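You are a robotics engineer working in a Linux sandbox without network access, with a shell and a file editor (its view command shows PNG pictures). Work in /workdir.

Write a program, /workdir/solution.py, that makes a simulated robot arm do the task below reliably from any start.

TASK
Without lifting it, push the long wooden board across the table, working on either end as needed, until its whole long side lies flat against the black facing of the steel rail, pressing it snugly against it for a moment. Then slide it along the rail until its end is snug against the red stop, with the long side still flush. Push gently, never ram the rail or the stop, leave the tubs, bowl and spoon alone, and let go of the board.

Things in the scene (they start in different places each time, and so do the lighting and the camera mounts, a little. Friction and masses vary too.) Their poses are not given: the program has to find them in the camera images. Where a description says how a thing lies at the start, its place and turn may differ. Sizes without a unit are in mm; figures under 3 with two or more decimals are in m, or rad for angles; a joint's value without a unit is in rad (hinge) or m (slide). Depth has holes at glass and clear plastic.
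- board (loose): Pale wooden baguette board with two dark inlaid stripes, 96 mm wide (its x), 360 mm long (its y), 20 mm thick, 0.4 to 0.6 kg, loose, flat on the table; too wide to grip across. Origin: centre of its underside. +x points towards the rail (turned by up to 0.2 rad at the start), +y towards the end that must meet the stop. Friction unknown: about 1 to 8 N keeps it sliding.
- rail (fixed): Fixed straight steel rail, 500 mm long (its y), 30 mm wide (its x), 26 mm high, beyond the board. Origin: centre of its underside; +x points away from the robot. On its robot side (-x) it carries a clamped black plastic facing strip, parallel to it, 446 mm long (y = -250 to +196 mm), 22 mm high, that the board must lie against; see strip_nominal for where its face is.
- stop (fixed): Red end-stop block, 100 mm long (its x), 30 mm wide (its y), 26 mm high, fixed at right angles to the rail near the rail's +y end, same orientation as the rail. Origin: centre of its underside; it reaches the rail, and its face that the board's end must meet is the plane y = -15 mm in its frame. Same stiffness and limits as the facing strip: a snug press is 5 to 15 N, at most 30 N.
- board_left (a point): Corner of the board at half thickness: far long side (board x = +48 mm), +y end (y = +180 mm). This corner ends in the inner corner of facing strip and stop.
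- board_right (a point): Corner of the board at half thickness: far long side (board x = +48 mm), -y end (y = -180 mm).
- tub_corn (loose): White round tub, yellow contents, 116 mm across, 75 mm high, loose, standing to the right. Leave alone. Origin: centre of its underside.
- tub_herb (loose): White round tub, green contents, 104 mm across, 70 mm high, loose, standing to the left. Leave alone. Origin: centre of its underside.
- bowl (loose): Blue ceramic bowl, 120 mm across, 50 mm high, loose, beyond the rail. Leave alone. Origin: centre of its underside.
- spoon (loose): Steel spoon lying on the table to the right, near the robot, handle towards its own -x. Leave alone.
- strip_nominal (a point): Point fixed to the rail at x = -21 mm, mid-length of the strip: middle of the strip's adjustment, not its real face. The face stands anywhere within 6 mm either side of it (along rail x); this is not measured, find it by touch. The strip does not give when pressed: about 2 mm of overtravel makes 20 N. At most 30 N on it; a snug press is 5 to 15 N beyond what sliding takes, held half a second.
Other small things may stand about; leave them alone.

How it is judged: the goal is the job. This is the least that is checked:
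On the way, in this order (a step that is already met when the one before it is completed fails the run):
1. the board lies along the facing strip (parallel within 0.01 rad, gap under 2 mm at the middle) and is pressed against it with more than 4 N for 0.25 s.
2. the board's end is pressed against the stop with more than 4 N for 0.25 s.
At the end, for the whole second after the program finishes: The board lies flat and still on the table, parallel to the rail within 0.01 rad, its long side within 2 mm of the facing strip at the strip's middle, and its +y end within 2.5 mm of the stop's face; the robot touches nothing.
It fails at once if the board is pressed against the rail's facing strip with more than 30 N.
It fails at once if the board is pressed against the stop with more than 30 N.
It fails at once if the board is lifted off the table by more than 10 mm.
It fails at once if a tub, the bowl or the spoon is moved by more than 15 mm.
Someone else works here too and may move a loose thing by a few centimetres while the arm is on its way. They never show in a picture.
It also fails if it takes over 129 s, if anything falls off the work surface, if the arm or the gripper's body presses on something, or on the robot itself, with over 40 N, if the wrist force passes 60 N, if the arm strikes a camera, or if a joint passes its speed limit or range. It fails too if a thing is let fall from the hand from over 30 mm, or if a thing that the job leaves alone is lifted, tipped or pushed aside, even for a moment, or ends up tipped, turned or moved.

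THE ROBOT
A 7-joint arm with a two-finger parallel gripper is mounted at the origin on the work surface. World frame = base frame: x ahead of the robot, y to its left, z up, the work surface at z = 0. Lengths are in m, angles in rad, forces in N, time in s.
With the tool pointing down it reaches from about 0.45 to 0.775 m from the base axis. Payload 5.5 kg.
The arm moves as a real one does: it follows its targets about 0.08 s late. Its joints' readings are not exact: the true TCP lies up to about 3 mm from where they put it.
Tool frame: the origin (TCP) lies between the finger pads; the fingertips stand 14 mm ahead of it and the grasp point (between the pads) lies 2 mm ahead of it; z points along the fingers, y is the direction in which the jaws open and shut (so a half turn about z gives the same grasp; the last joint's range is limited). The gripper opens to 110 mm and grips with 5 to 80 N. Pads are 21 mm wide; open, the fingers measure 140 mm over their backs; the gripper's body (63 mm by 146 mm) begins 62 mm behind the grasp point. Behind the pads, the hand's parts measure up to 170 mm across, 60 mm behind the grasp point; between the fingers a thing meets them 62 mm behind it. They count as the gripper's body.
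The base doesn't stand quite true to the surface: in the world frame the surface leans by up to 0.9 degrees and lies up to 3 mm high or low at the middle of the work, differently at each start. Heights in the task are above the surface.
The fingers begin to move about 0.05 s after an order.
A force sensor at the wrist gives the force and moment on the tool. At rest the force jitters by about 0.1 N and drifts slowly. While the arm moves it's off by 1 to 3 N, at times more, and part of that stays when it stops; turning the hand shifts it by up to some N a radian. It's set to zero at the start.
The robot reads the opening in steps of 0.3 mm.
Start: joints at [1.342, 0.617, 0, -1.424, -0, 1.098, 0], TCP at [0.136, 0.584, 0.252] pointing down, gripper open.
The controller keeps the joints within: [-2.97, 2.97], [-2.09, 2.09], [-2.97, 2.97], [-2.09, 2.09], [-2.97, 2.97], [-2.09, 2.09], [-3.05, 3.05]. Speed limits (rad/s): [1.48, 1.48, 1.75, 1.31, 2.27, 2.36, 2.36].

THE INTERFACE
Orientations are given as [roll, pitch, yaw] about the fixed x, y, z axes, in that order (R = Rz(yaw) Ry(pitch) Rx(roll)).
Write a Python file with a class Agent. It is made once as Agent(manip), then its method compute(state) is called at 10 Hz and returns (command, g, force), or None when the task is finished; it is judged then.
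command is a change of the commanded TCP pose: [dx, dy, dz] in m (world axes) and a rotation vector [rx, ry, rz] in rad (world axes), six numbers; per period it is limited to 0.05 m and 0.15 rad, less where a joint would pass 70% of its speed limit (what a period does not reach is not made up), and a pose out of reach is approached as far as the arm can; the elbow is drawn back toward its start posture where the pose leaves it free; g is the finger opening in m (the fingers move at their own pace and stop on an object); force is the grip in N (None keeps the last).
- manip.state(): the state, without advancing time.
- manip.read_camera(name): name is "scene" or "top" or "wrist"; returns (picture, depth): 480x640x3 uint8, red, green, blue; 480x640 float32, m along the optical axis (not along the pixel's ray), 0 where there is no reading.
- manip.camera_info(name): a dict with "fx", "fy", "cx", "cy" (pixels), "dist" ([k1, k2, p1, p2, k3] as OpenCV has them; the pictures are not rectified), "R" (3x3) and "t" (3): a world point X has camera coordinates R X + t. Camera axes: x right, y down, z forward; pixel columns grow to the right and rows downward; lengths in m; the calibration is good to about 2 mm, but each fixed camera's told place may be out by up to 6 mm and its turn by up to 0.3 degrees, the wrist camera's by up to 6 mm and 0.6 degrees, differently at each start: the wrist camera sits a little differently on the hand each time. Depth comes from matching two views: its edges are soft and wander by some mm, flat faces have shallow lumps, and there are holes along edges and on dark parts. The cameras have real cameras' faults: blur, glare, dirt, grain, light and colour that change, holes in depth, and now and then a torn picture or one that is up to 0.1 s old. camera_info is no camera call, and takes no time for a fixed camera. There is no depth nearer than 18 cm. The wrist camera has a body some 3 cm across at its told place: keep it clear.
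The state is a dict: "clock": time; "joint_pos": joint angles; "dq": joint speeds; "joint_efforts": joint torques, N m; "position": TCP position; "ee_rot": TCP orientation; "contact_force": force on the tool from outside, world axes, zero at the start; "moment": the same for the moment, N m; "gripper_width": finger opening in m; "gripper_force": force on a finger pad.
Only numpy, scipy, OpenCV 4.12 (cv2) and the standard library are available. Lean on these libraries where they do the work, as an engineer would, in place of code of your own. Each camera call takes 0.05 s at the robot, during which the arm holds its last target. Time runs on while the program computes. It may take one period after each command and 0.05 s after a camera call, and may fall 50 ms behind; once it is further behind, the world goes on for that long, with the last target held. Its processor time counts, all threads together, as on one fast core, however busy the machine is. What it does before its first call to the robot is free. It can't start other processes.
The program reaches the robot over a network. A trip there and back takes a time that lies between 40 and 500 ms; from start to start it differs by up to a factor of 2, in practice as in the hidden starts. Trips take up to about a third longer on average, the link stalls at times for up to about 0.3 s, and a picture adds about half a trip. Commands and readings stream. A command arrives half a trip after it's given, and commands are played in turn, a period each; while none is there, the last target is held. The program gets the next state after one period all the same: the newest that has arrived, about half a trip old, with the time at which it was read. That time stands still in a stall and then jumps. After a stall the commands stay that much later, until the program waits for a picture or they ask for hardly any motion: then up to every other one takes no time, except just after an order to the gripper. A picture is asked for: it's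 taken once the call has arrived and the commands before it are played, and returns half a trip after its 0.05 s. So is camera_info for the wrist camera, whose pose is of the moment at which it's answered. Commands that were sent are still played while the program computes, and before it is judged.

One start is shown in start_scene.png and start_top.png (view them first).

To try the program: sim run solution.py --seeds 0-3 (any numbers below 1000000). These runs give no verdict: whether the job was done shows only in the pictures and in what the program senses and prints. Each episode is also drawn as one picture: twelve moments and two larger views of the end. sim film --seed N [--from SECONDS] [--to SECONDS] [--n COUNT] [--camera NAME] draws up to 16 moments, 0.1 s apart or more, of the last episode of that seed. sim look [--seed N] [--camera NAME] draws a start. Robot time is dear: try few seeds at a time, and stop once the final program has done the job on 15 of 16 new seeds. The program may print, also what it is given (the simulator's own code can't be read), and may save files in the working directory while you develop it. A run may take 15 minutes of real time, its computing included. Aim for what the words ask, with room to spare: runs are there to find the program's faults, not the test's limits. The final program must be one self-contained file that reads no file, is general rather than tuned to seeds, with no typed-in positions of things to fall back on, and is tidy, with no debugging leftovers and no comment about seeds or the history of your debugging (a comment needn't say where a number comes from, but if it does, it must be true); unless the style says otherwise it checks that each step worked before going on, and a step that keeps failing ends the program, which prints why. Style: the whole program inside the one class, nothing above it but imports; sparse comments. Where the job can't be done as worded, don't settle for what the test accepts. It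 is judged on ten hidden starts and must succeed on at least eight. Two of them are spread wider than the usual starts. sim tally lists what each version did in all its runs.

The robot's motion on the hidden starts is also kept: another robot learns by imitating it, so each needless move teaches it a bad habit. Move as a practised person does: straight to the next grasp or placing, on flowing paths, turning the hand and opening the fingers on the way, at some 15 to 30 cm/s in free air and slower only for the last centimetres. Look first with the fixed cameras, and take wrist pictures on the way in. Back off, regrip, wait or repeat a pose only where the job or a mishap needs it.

View /workdir/start_scene.png

View /workdir/start_top.png

```bash
cd /workdir; ls -la; sim --help; sim run --help; sim look --help; sim film --help; nproc; python3 -c "import numpy,scipy,cv2;print(numpy.__version__,scipy.__version__,cv2.__version__)"
```

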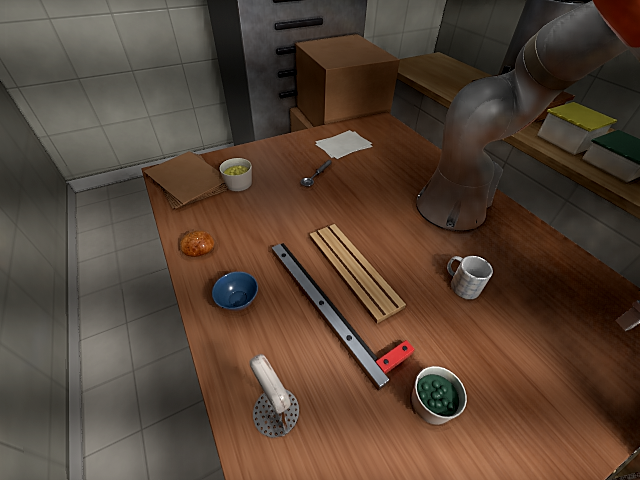

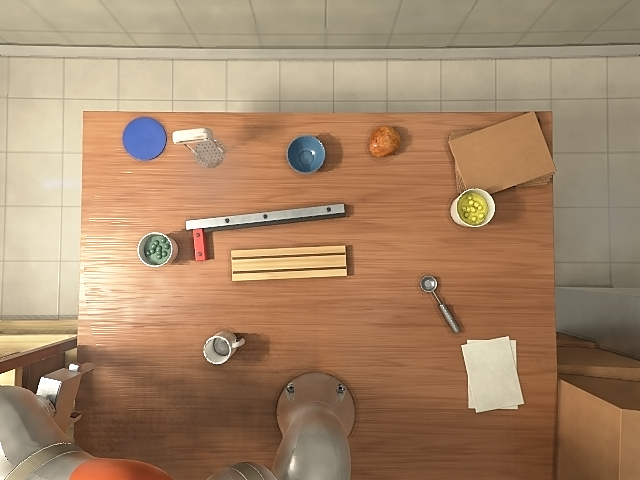

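```text
total 772
drwxr-xr-x  3 agent agent   4096 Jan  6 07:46 .
drwxr-xr-x 23 root  root    4096 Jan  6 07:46 ..
drwxr-xr-x  2 agent agent   4096 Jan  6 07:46 pics
-rw-r--r--  1 agent agent 412551 Jan  1  1970 start_scene.png
-rw-r--r--  1 agent agent 360815 Jan  1  1970 start_top.png
usage: sim [-h] {run,look,film,tally} ...

positional arguments:
  {run,look,film,tally}

options:
  -h, --help            show this help message and exit
usage: sim run [-h] [--seeds SEEDS] [--film] program

positional arguments:
  program

options:
  -h, --help     show this help message and exit
  --seeds SEEDS
  --film
usage: sim look [-h] [--seed SEED] [--camera CAMERA]

options:
  -h, --help       show this help message and exit
  --seed SEED
  --camera CAMERA
usage: sim film [-h] [--seed SEED] [--from START] [--to STOP] [--n N]
                [--camera CAMERA]

options:
  -h, --help       show this help message and exit
  --seed SEED
  --from START
  --to STOP
  --n N
  --camera CAMERA
4
2.3.5 1.16.1 4.12.0
```

```bash
cd /workdir; mkdir -p data; for s in 1 2 3 4 5 6; do sim look --seed $s --camera top; done; sim look --seed 1 --camera wrist; ls pics; sim tally
```

```text
picture: /workdir/pics/look_1.png
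picture: /workdir/pics/look_2.png
picture: /workdir/pics/look_3.png
picture: /workdir/pics/look_4.png
picture: /workdir/pics/look_5.png
picture: /workdir/pics/look_6.png
picture: /workdir/pics/look_7.png
look_1.png
look_2.png
look_3.png
look_4.png
look_5.png
look_6.png
look_7.png
no runs yet
```

```bash
cd /workdir; python3 -c "
import cv2,numpy as np
im=[cv2.imread(f'pics/look_{i}.png') for i in range(1,7)]
print(im[0].shape)
cv2.imwrite('m.png',np.vstack([np.hstack(im[:3]),np.hstack(im[3:])]))"
```

View /workdir/m.png

View /workdir/pics/look_7.png

```text
(480, 640, 3)
```

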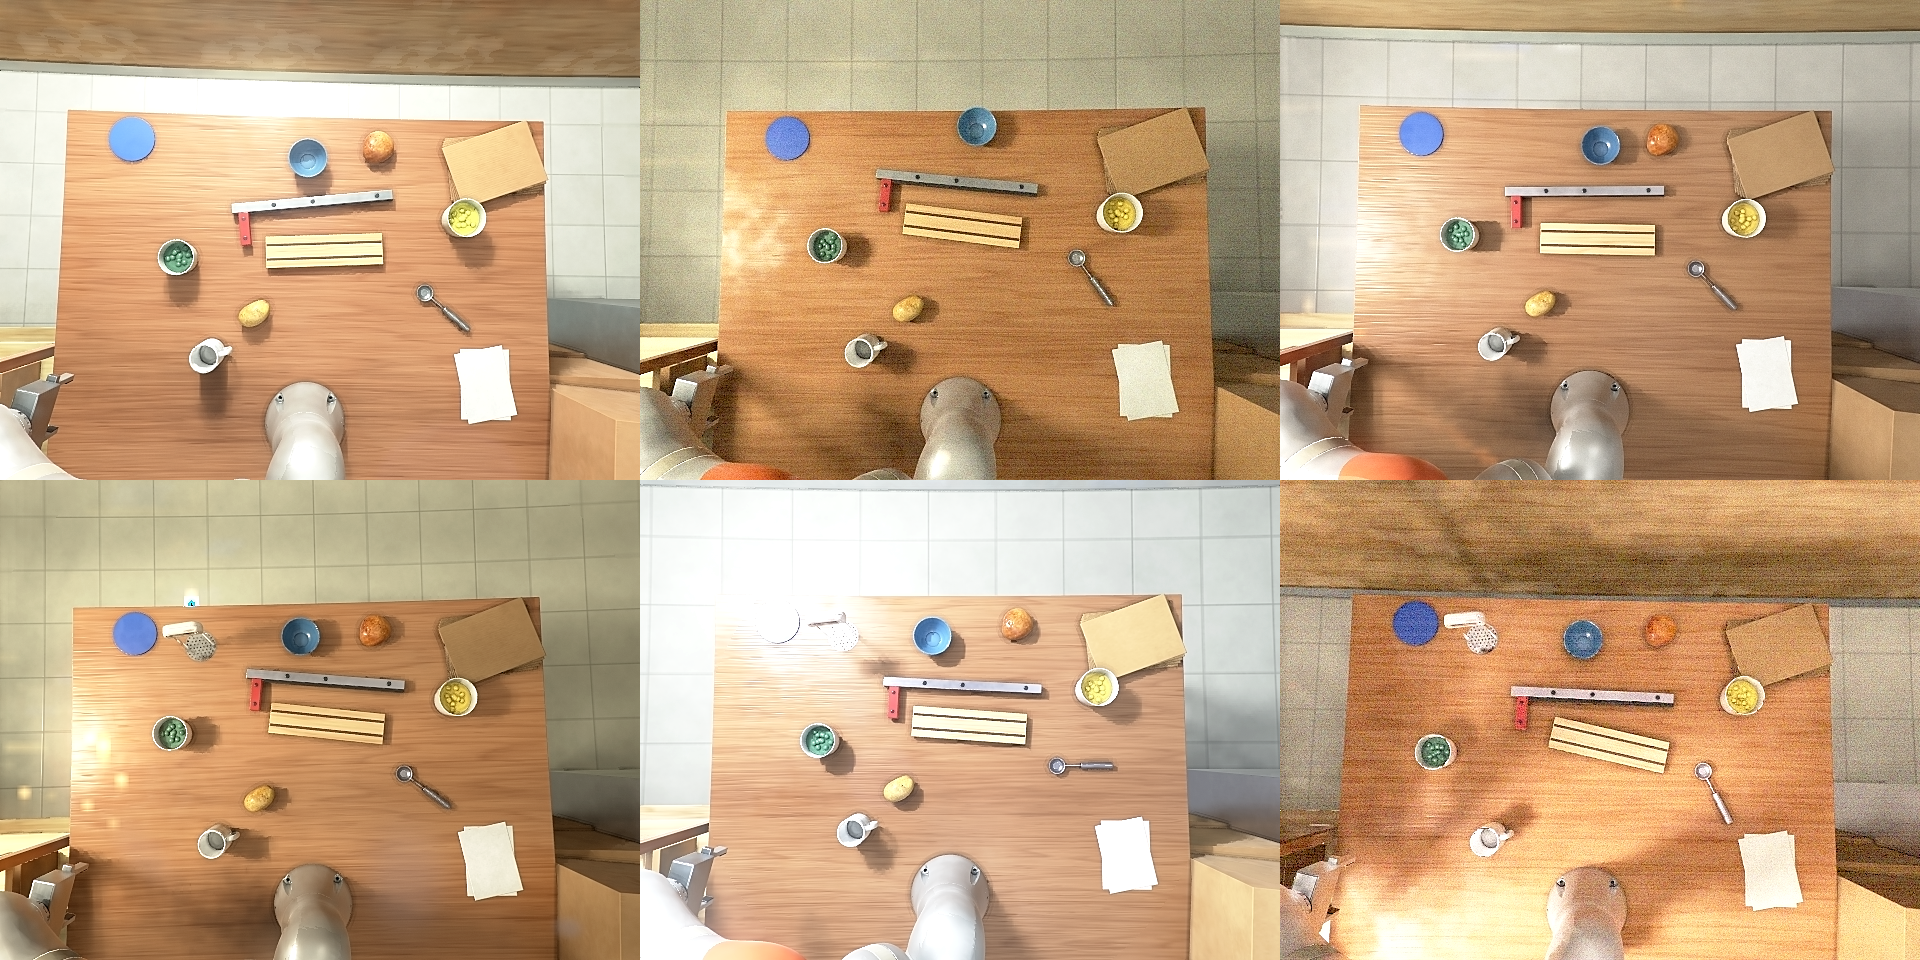

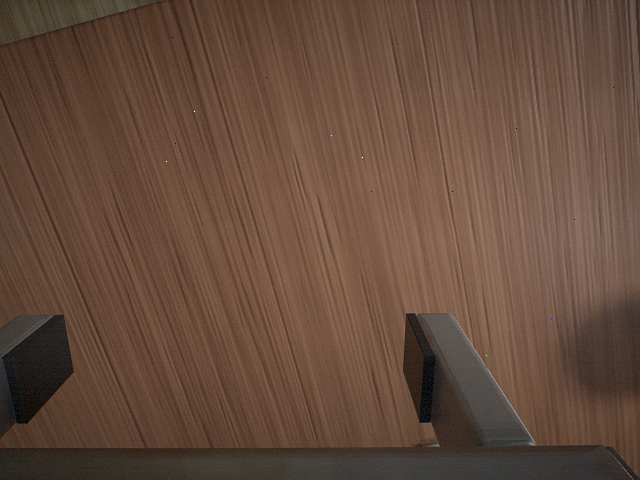

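```bash
cd /workdir; cat > probe.py <<'E'
import numpy as np, pickle, time
from scipy.spatial.transform import Rotation as Rot
class Agent:
    def __init__(s,m):
        s.m=m; s.g=s.run(); s.D={}
    def compute(s,st):
        s.st=st
        return next(s.g,None)
    def snap(s,tag,cams):
        for c in cams:
            t0=s.m.state()['clock']
            im,d=s.m.read_camera(c); t1=s.m.state()['clock']
            s.D[tag,c]=(im,d,s.m.camera_info(c),s.m.state())
            print(tag,c,t0,t1,s.m.state()['clock'])
    def go(s,p,R,n):
        p0,R0=s.p.copy(),s.R
        rv=(R*R0.inv()).as_rotvec(); u0=0
        for i in range(1,n+1):
            u=(1-np.cos(np.pi*i/n))/2
            s.log.append((s.p.copy(),s.st))
            s.p=p0+(p-p0)*u
            yield np.r_[(p-p0)*(u-u0),rv*(u-u0)],s.w,20
            u0=u
        s.R=R
        for i in range(6):
            s.log.append((s.p.copy(),s.st))
            yield np.zeros(6),s.w,20
    def run(s):
        print(s.st); s.log=[]; s.w=.11
        s.p=np.array(s.st['position']); s.R=Rot.from_euler('xyz',s.st['ee_rot'])
        s.snap('start',['top','scene','wrist'])
        print(s.D['start','wrist'][2],s.D['start','top'][2],s.D['start','scene'][2])
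        R=Rot.from_euler('z',-1.342)*s.R
        yield from s.go(np.array([.45,0,.2]),R,30)
        s.snap('hi',['wrist'])
        R=Rot.from_euler('y',.15)*R
        yield from s.go(np.array([.39,0,.075]),R,10)
        s.snap('lo',['top','scene','wrist'])
        print(s.st)
        s.D['log']=s.log
        pickle.dump(s.D,open('data/p%d.pkl'%(abs(s.D['start','top'][2]['t'][0])*1e6),'wb'))
E
sim run probe.py --seeds 1-2; ls data
```

```text
seed 1: ran (10.56 s)
  peaks (forces smoothed over 0.04 s; joint_speed as a share of its limit): {'wrist_N': 1.59, 'joint_speed': 0.43}
  printed:
    {'clock': 0.0, 'joint_pos': array([ 1.34200052e+00,  6.17301253e-01,  3.41630757e-07, -1.42440115e+00,
            6.87502463e-07,  1.09829972e+00, -8.41919898e-07]), 'dq': array([-0.00258733, -0.00040727,  0.00332452,  0.00205782,  0.00112414,
            0.00246282,  0.00116274]), 'joint_efforts': array([-7.72806853e-01, -5.99553157e+01, -7.96151600e-01,  2.48186178e+01,
           -6.37714381e-01, -6.65146754e-05,  4.37155882e-02]), 'position': array([0.13608327, 0.58436718, 0.25150906]), 'ee_rot': array([ 3.14159184e+00,  1.59052730e-03, -1.79959133e+00]), 'contact_force': array([0., 0., 0.]), 'moment': array([ 0.00588962, -0.01347517,  0.00398677]), 'gripper_force': 0.0, 'gripper_width': 0.11054399999999999}
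    start top 0.0 0.325 0.325
    start scene 0.325 0.7833 0.7833
    start wrist 0.7833 1.2333 1.5167
    {'fx': 462.7, 'fy': 462.66, 'cx': 318.3, 'cy': 241.79, 'dist': array([ 0.009  , -0.05679,  0.00047, -0.00112,  0.03785]), 'R': array([[ 0.97400382, -0.22652792, -0.00128777],
           [-0.21708857, -0.93501141,  0.28040367],
           [-0.06472334, -0.27283469, -0.95988131]]), 't': array([-0.0237917 ,  0.54074076,  0.5489455 ])} {'fx': 398.4, 'fy': 398.4, 'cx': 318.0, 'cy': 247.5, 'dist': array([0.0368, 0.    , 0.    , 0.    , 0.    ]), 'R': array([[ 0.01462388, -0.99960362,  0.02405719],
           [-0.99854681, -0.01584805, -0.05150835],
           [ 0.05186919, -0.02326898, -0.99838276]]), 't': array([-0.0342119 ,  0.52652276,  1.21461106])} {'fx': 332.17777777777775, 'fy': 332.17777777777775, 'cx': 319.5, 'cy': 239.5, 'dist': array([ 0.001 , -0.0002,  0.    ,  0.    ,  0.    ]), 'R': array([[-0.89165358,  0.45269539, -0.00455939],
           [ 0.33515596,  0.65330414, -0.67886978],
           [-0.30434255, -0.60684478, -0.73424453]]), 't': array([ 0.49199763, -0.15036983,  1.18114955])}
    hi wrist 5.1083 5.5833 5.8583
    lo top 7.4583 7.9167 7.9167
    lo scene 7.9167 8.3833 8.3833
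    lo wrist 8.3833 8.85 9.125
    {'clock': 7.4583, 'joint_pos': array([ 0.18896691,  0.64737488, -0.22805187, -2.03785573,  0.23191533,
            0.63162987, -0.20284804]), 'dq': array([-0.06231916, -0.0112398 ,  0.07536153, -0.00014271, -0.07503032,
           -0.010598  ,  0.0629235 ]), 'joint_efforts': array([-1.38939473e-01, -4.75047533e+01, -3.73301613e+00,  1.20797531e+01,
           -4.23016132e-01,  4.23106877e-01,  1.04081006e-02]), 'position': array([ 3.89996329e-01, -2.13320583e-06,  7.49966647e-02]), 'ee_rot': array([-3.14159078, -0.14842327,  3.14159077]), 'contact_force': array([-0.317169  , -0.10288968,  0.3340373 ]), 'moment': array([ 0.0044926 , -0.22199706,  0.00104015]), 'gripper_force': 0.0, 'gripper_width': 0.109886}
seed 2: ran (11.03 s)
  peaks (forces smoothed over 0.04 s; joint_speed as a share of its limit): {'wrist_N': 1.59, 'joint_speed': 0.42}
  printed:
    {'clock': 0.0, 'joint_pos': array([ 1.34200358e+00,  6.17301284e-01,  1.88431127e-06, -1.42439906e+00,
           -1.84653123e-06,  1.09830155e+00,  4.77647989e-07]), 'dq': array([ 0.00140576,  0.0009739 ,  0.00184669, -0.00164056,  0.00114356,
            0.00178021,  0.00042076]), 'joint_efforts': array([-5.33300949e-02, -6.04908138e+01, -5.23449441e-01,  2.45308967e+01,
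           -6.26225876e-01,  3.34652234e-02, -7.64772132e-03]), 'position': array([0.13608135, 0.58436808, 0.25150979]), 'ee_rot': array([-3.14159210e+00,  1.59075595e-03, -1.79958717e+00]), 'contact_force': array([0., 0., 0.]), 'moment': array([ 0.00148328,  0.00773837, -0.0042146 ]), 'gripper_force': 0.0, 'gripper_width': 0.11054399999999999}
    start top 0.0 0.3583 0.3583
    start scene 0.3583 0.8583 0.8583
    start wrist 0.8583 1.3833 1.7
    {'fx': 462.7, 'fy': 462.66, 'cx': 318.3, 'cy': 241.79, 'dist': array([ 0.009  , -0.05679,  0.00047, -0.00112,  0.03785]), 'R': array([[ 0.97400379, -0.22652805, -0.00128758],
           [-0.21708869, -0.93501116,  0.28040441],
           [-0.06472337, -0.27283544, -0.95988109]]), 't': array([-0.02378631,  0.54075097,  0.54893816])} {'fx': 398.4, 'fy': 398.4, 'cx': 318.0, 'cy': 247.5, 'dist': array([0.0368, 0.    , 0.    , 0.    , 0.    ]), 'R': array([[ 2.45512859e-03, -9.99214193e-01, -3.95596939e-02],
           [-9.98197960e-01, -7.69105052e-05, -6.00068920e-02],
           [ 5.99566956e-02,  3.96357304e-02, -9.97413757e-01]]), 't': array([0.00782258, 0.51600492, 1.21196913])} {'fx': 332.17777777777775, 'fy': 332.17777777777775, 'cx': 319.5, 'cy': 239.5, 'dist': array([ 0.001 , -0.0002,  0.    ,  0.    ,  0.    ]), 'R': array([[-0.90088454,  0.43376045,  0.01609102],
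           [ 0.30954719,  0.66800777, -0.67671719],
           [-0.30428208, -0.60466312, -0.7360672 ]]), 't': array([ 0.47555694, -0.12618374,  1.17606504])}
    hi wrist 5.3083 5.825 6.1333
    lo top 7.7333 8.2583 8.2583
    lo scene 8.2583 8.775 8.775
    lo wrist 8.775 9.2833 9.5833
    {'clock': 7.7333, 'joint_pos': array([ 0.21974857,  0.65207388, -0.26558163, -2.03784985,  0.26988237,
            0.6366631 , -0.2358881 ]), 'dq': array([-8.18230564e-05, -7.10766619e-04,  3.62871900e-03, -6.81519801e-04,
           -1.86531132e-03, -1.01453461e-03,  2.57122159e-04]), 'joint_efforts': array([-2.91378018e-01, -4.77295264e+01, -4.81218346e+00,  1.15255001e+01,
           -3.53921313e-01,  4.60590000e-01, -1.25315323e-02]), 'position': array([ 3.89997755e-01, -4.76373806e-05,  7.50013258e-02]), 'ee_rot': array([-3.1415657 , -0.14842634,  3.14150261]), 'contact_force': array([-0.17221862, -0.33098536, -0.02123012]), 'moment': array([ 0.01920108, -0.22383898, -0.0114139 ]), 'gripper_force': 0.0, 'gripper_width': 0.109886}
seed 1 drawn, picture: /workdir/pics/film_2_1.png
seed 2 drawn, picture: /workdir/pics/film_2_2.png
2 run
p34211.pkl
p7822.pkl
```

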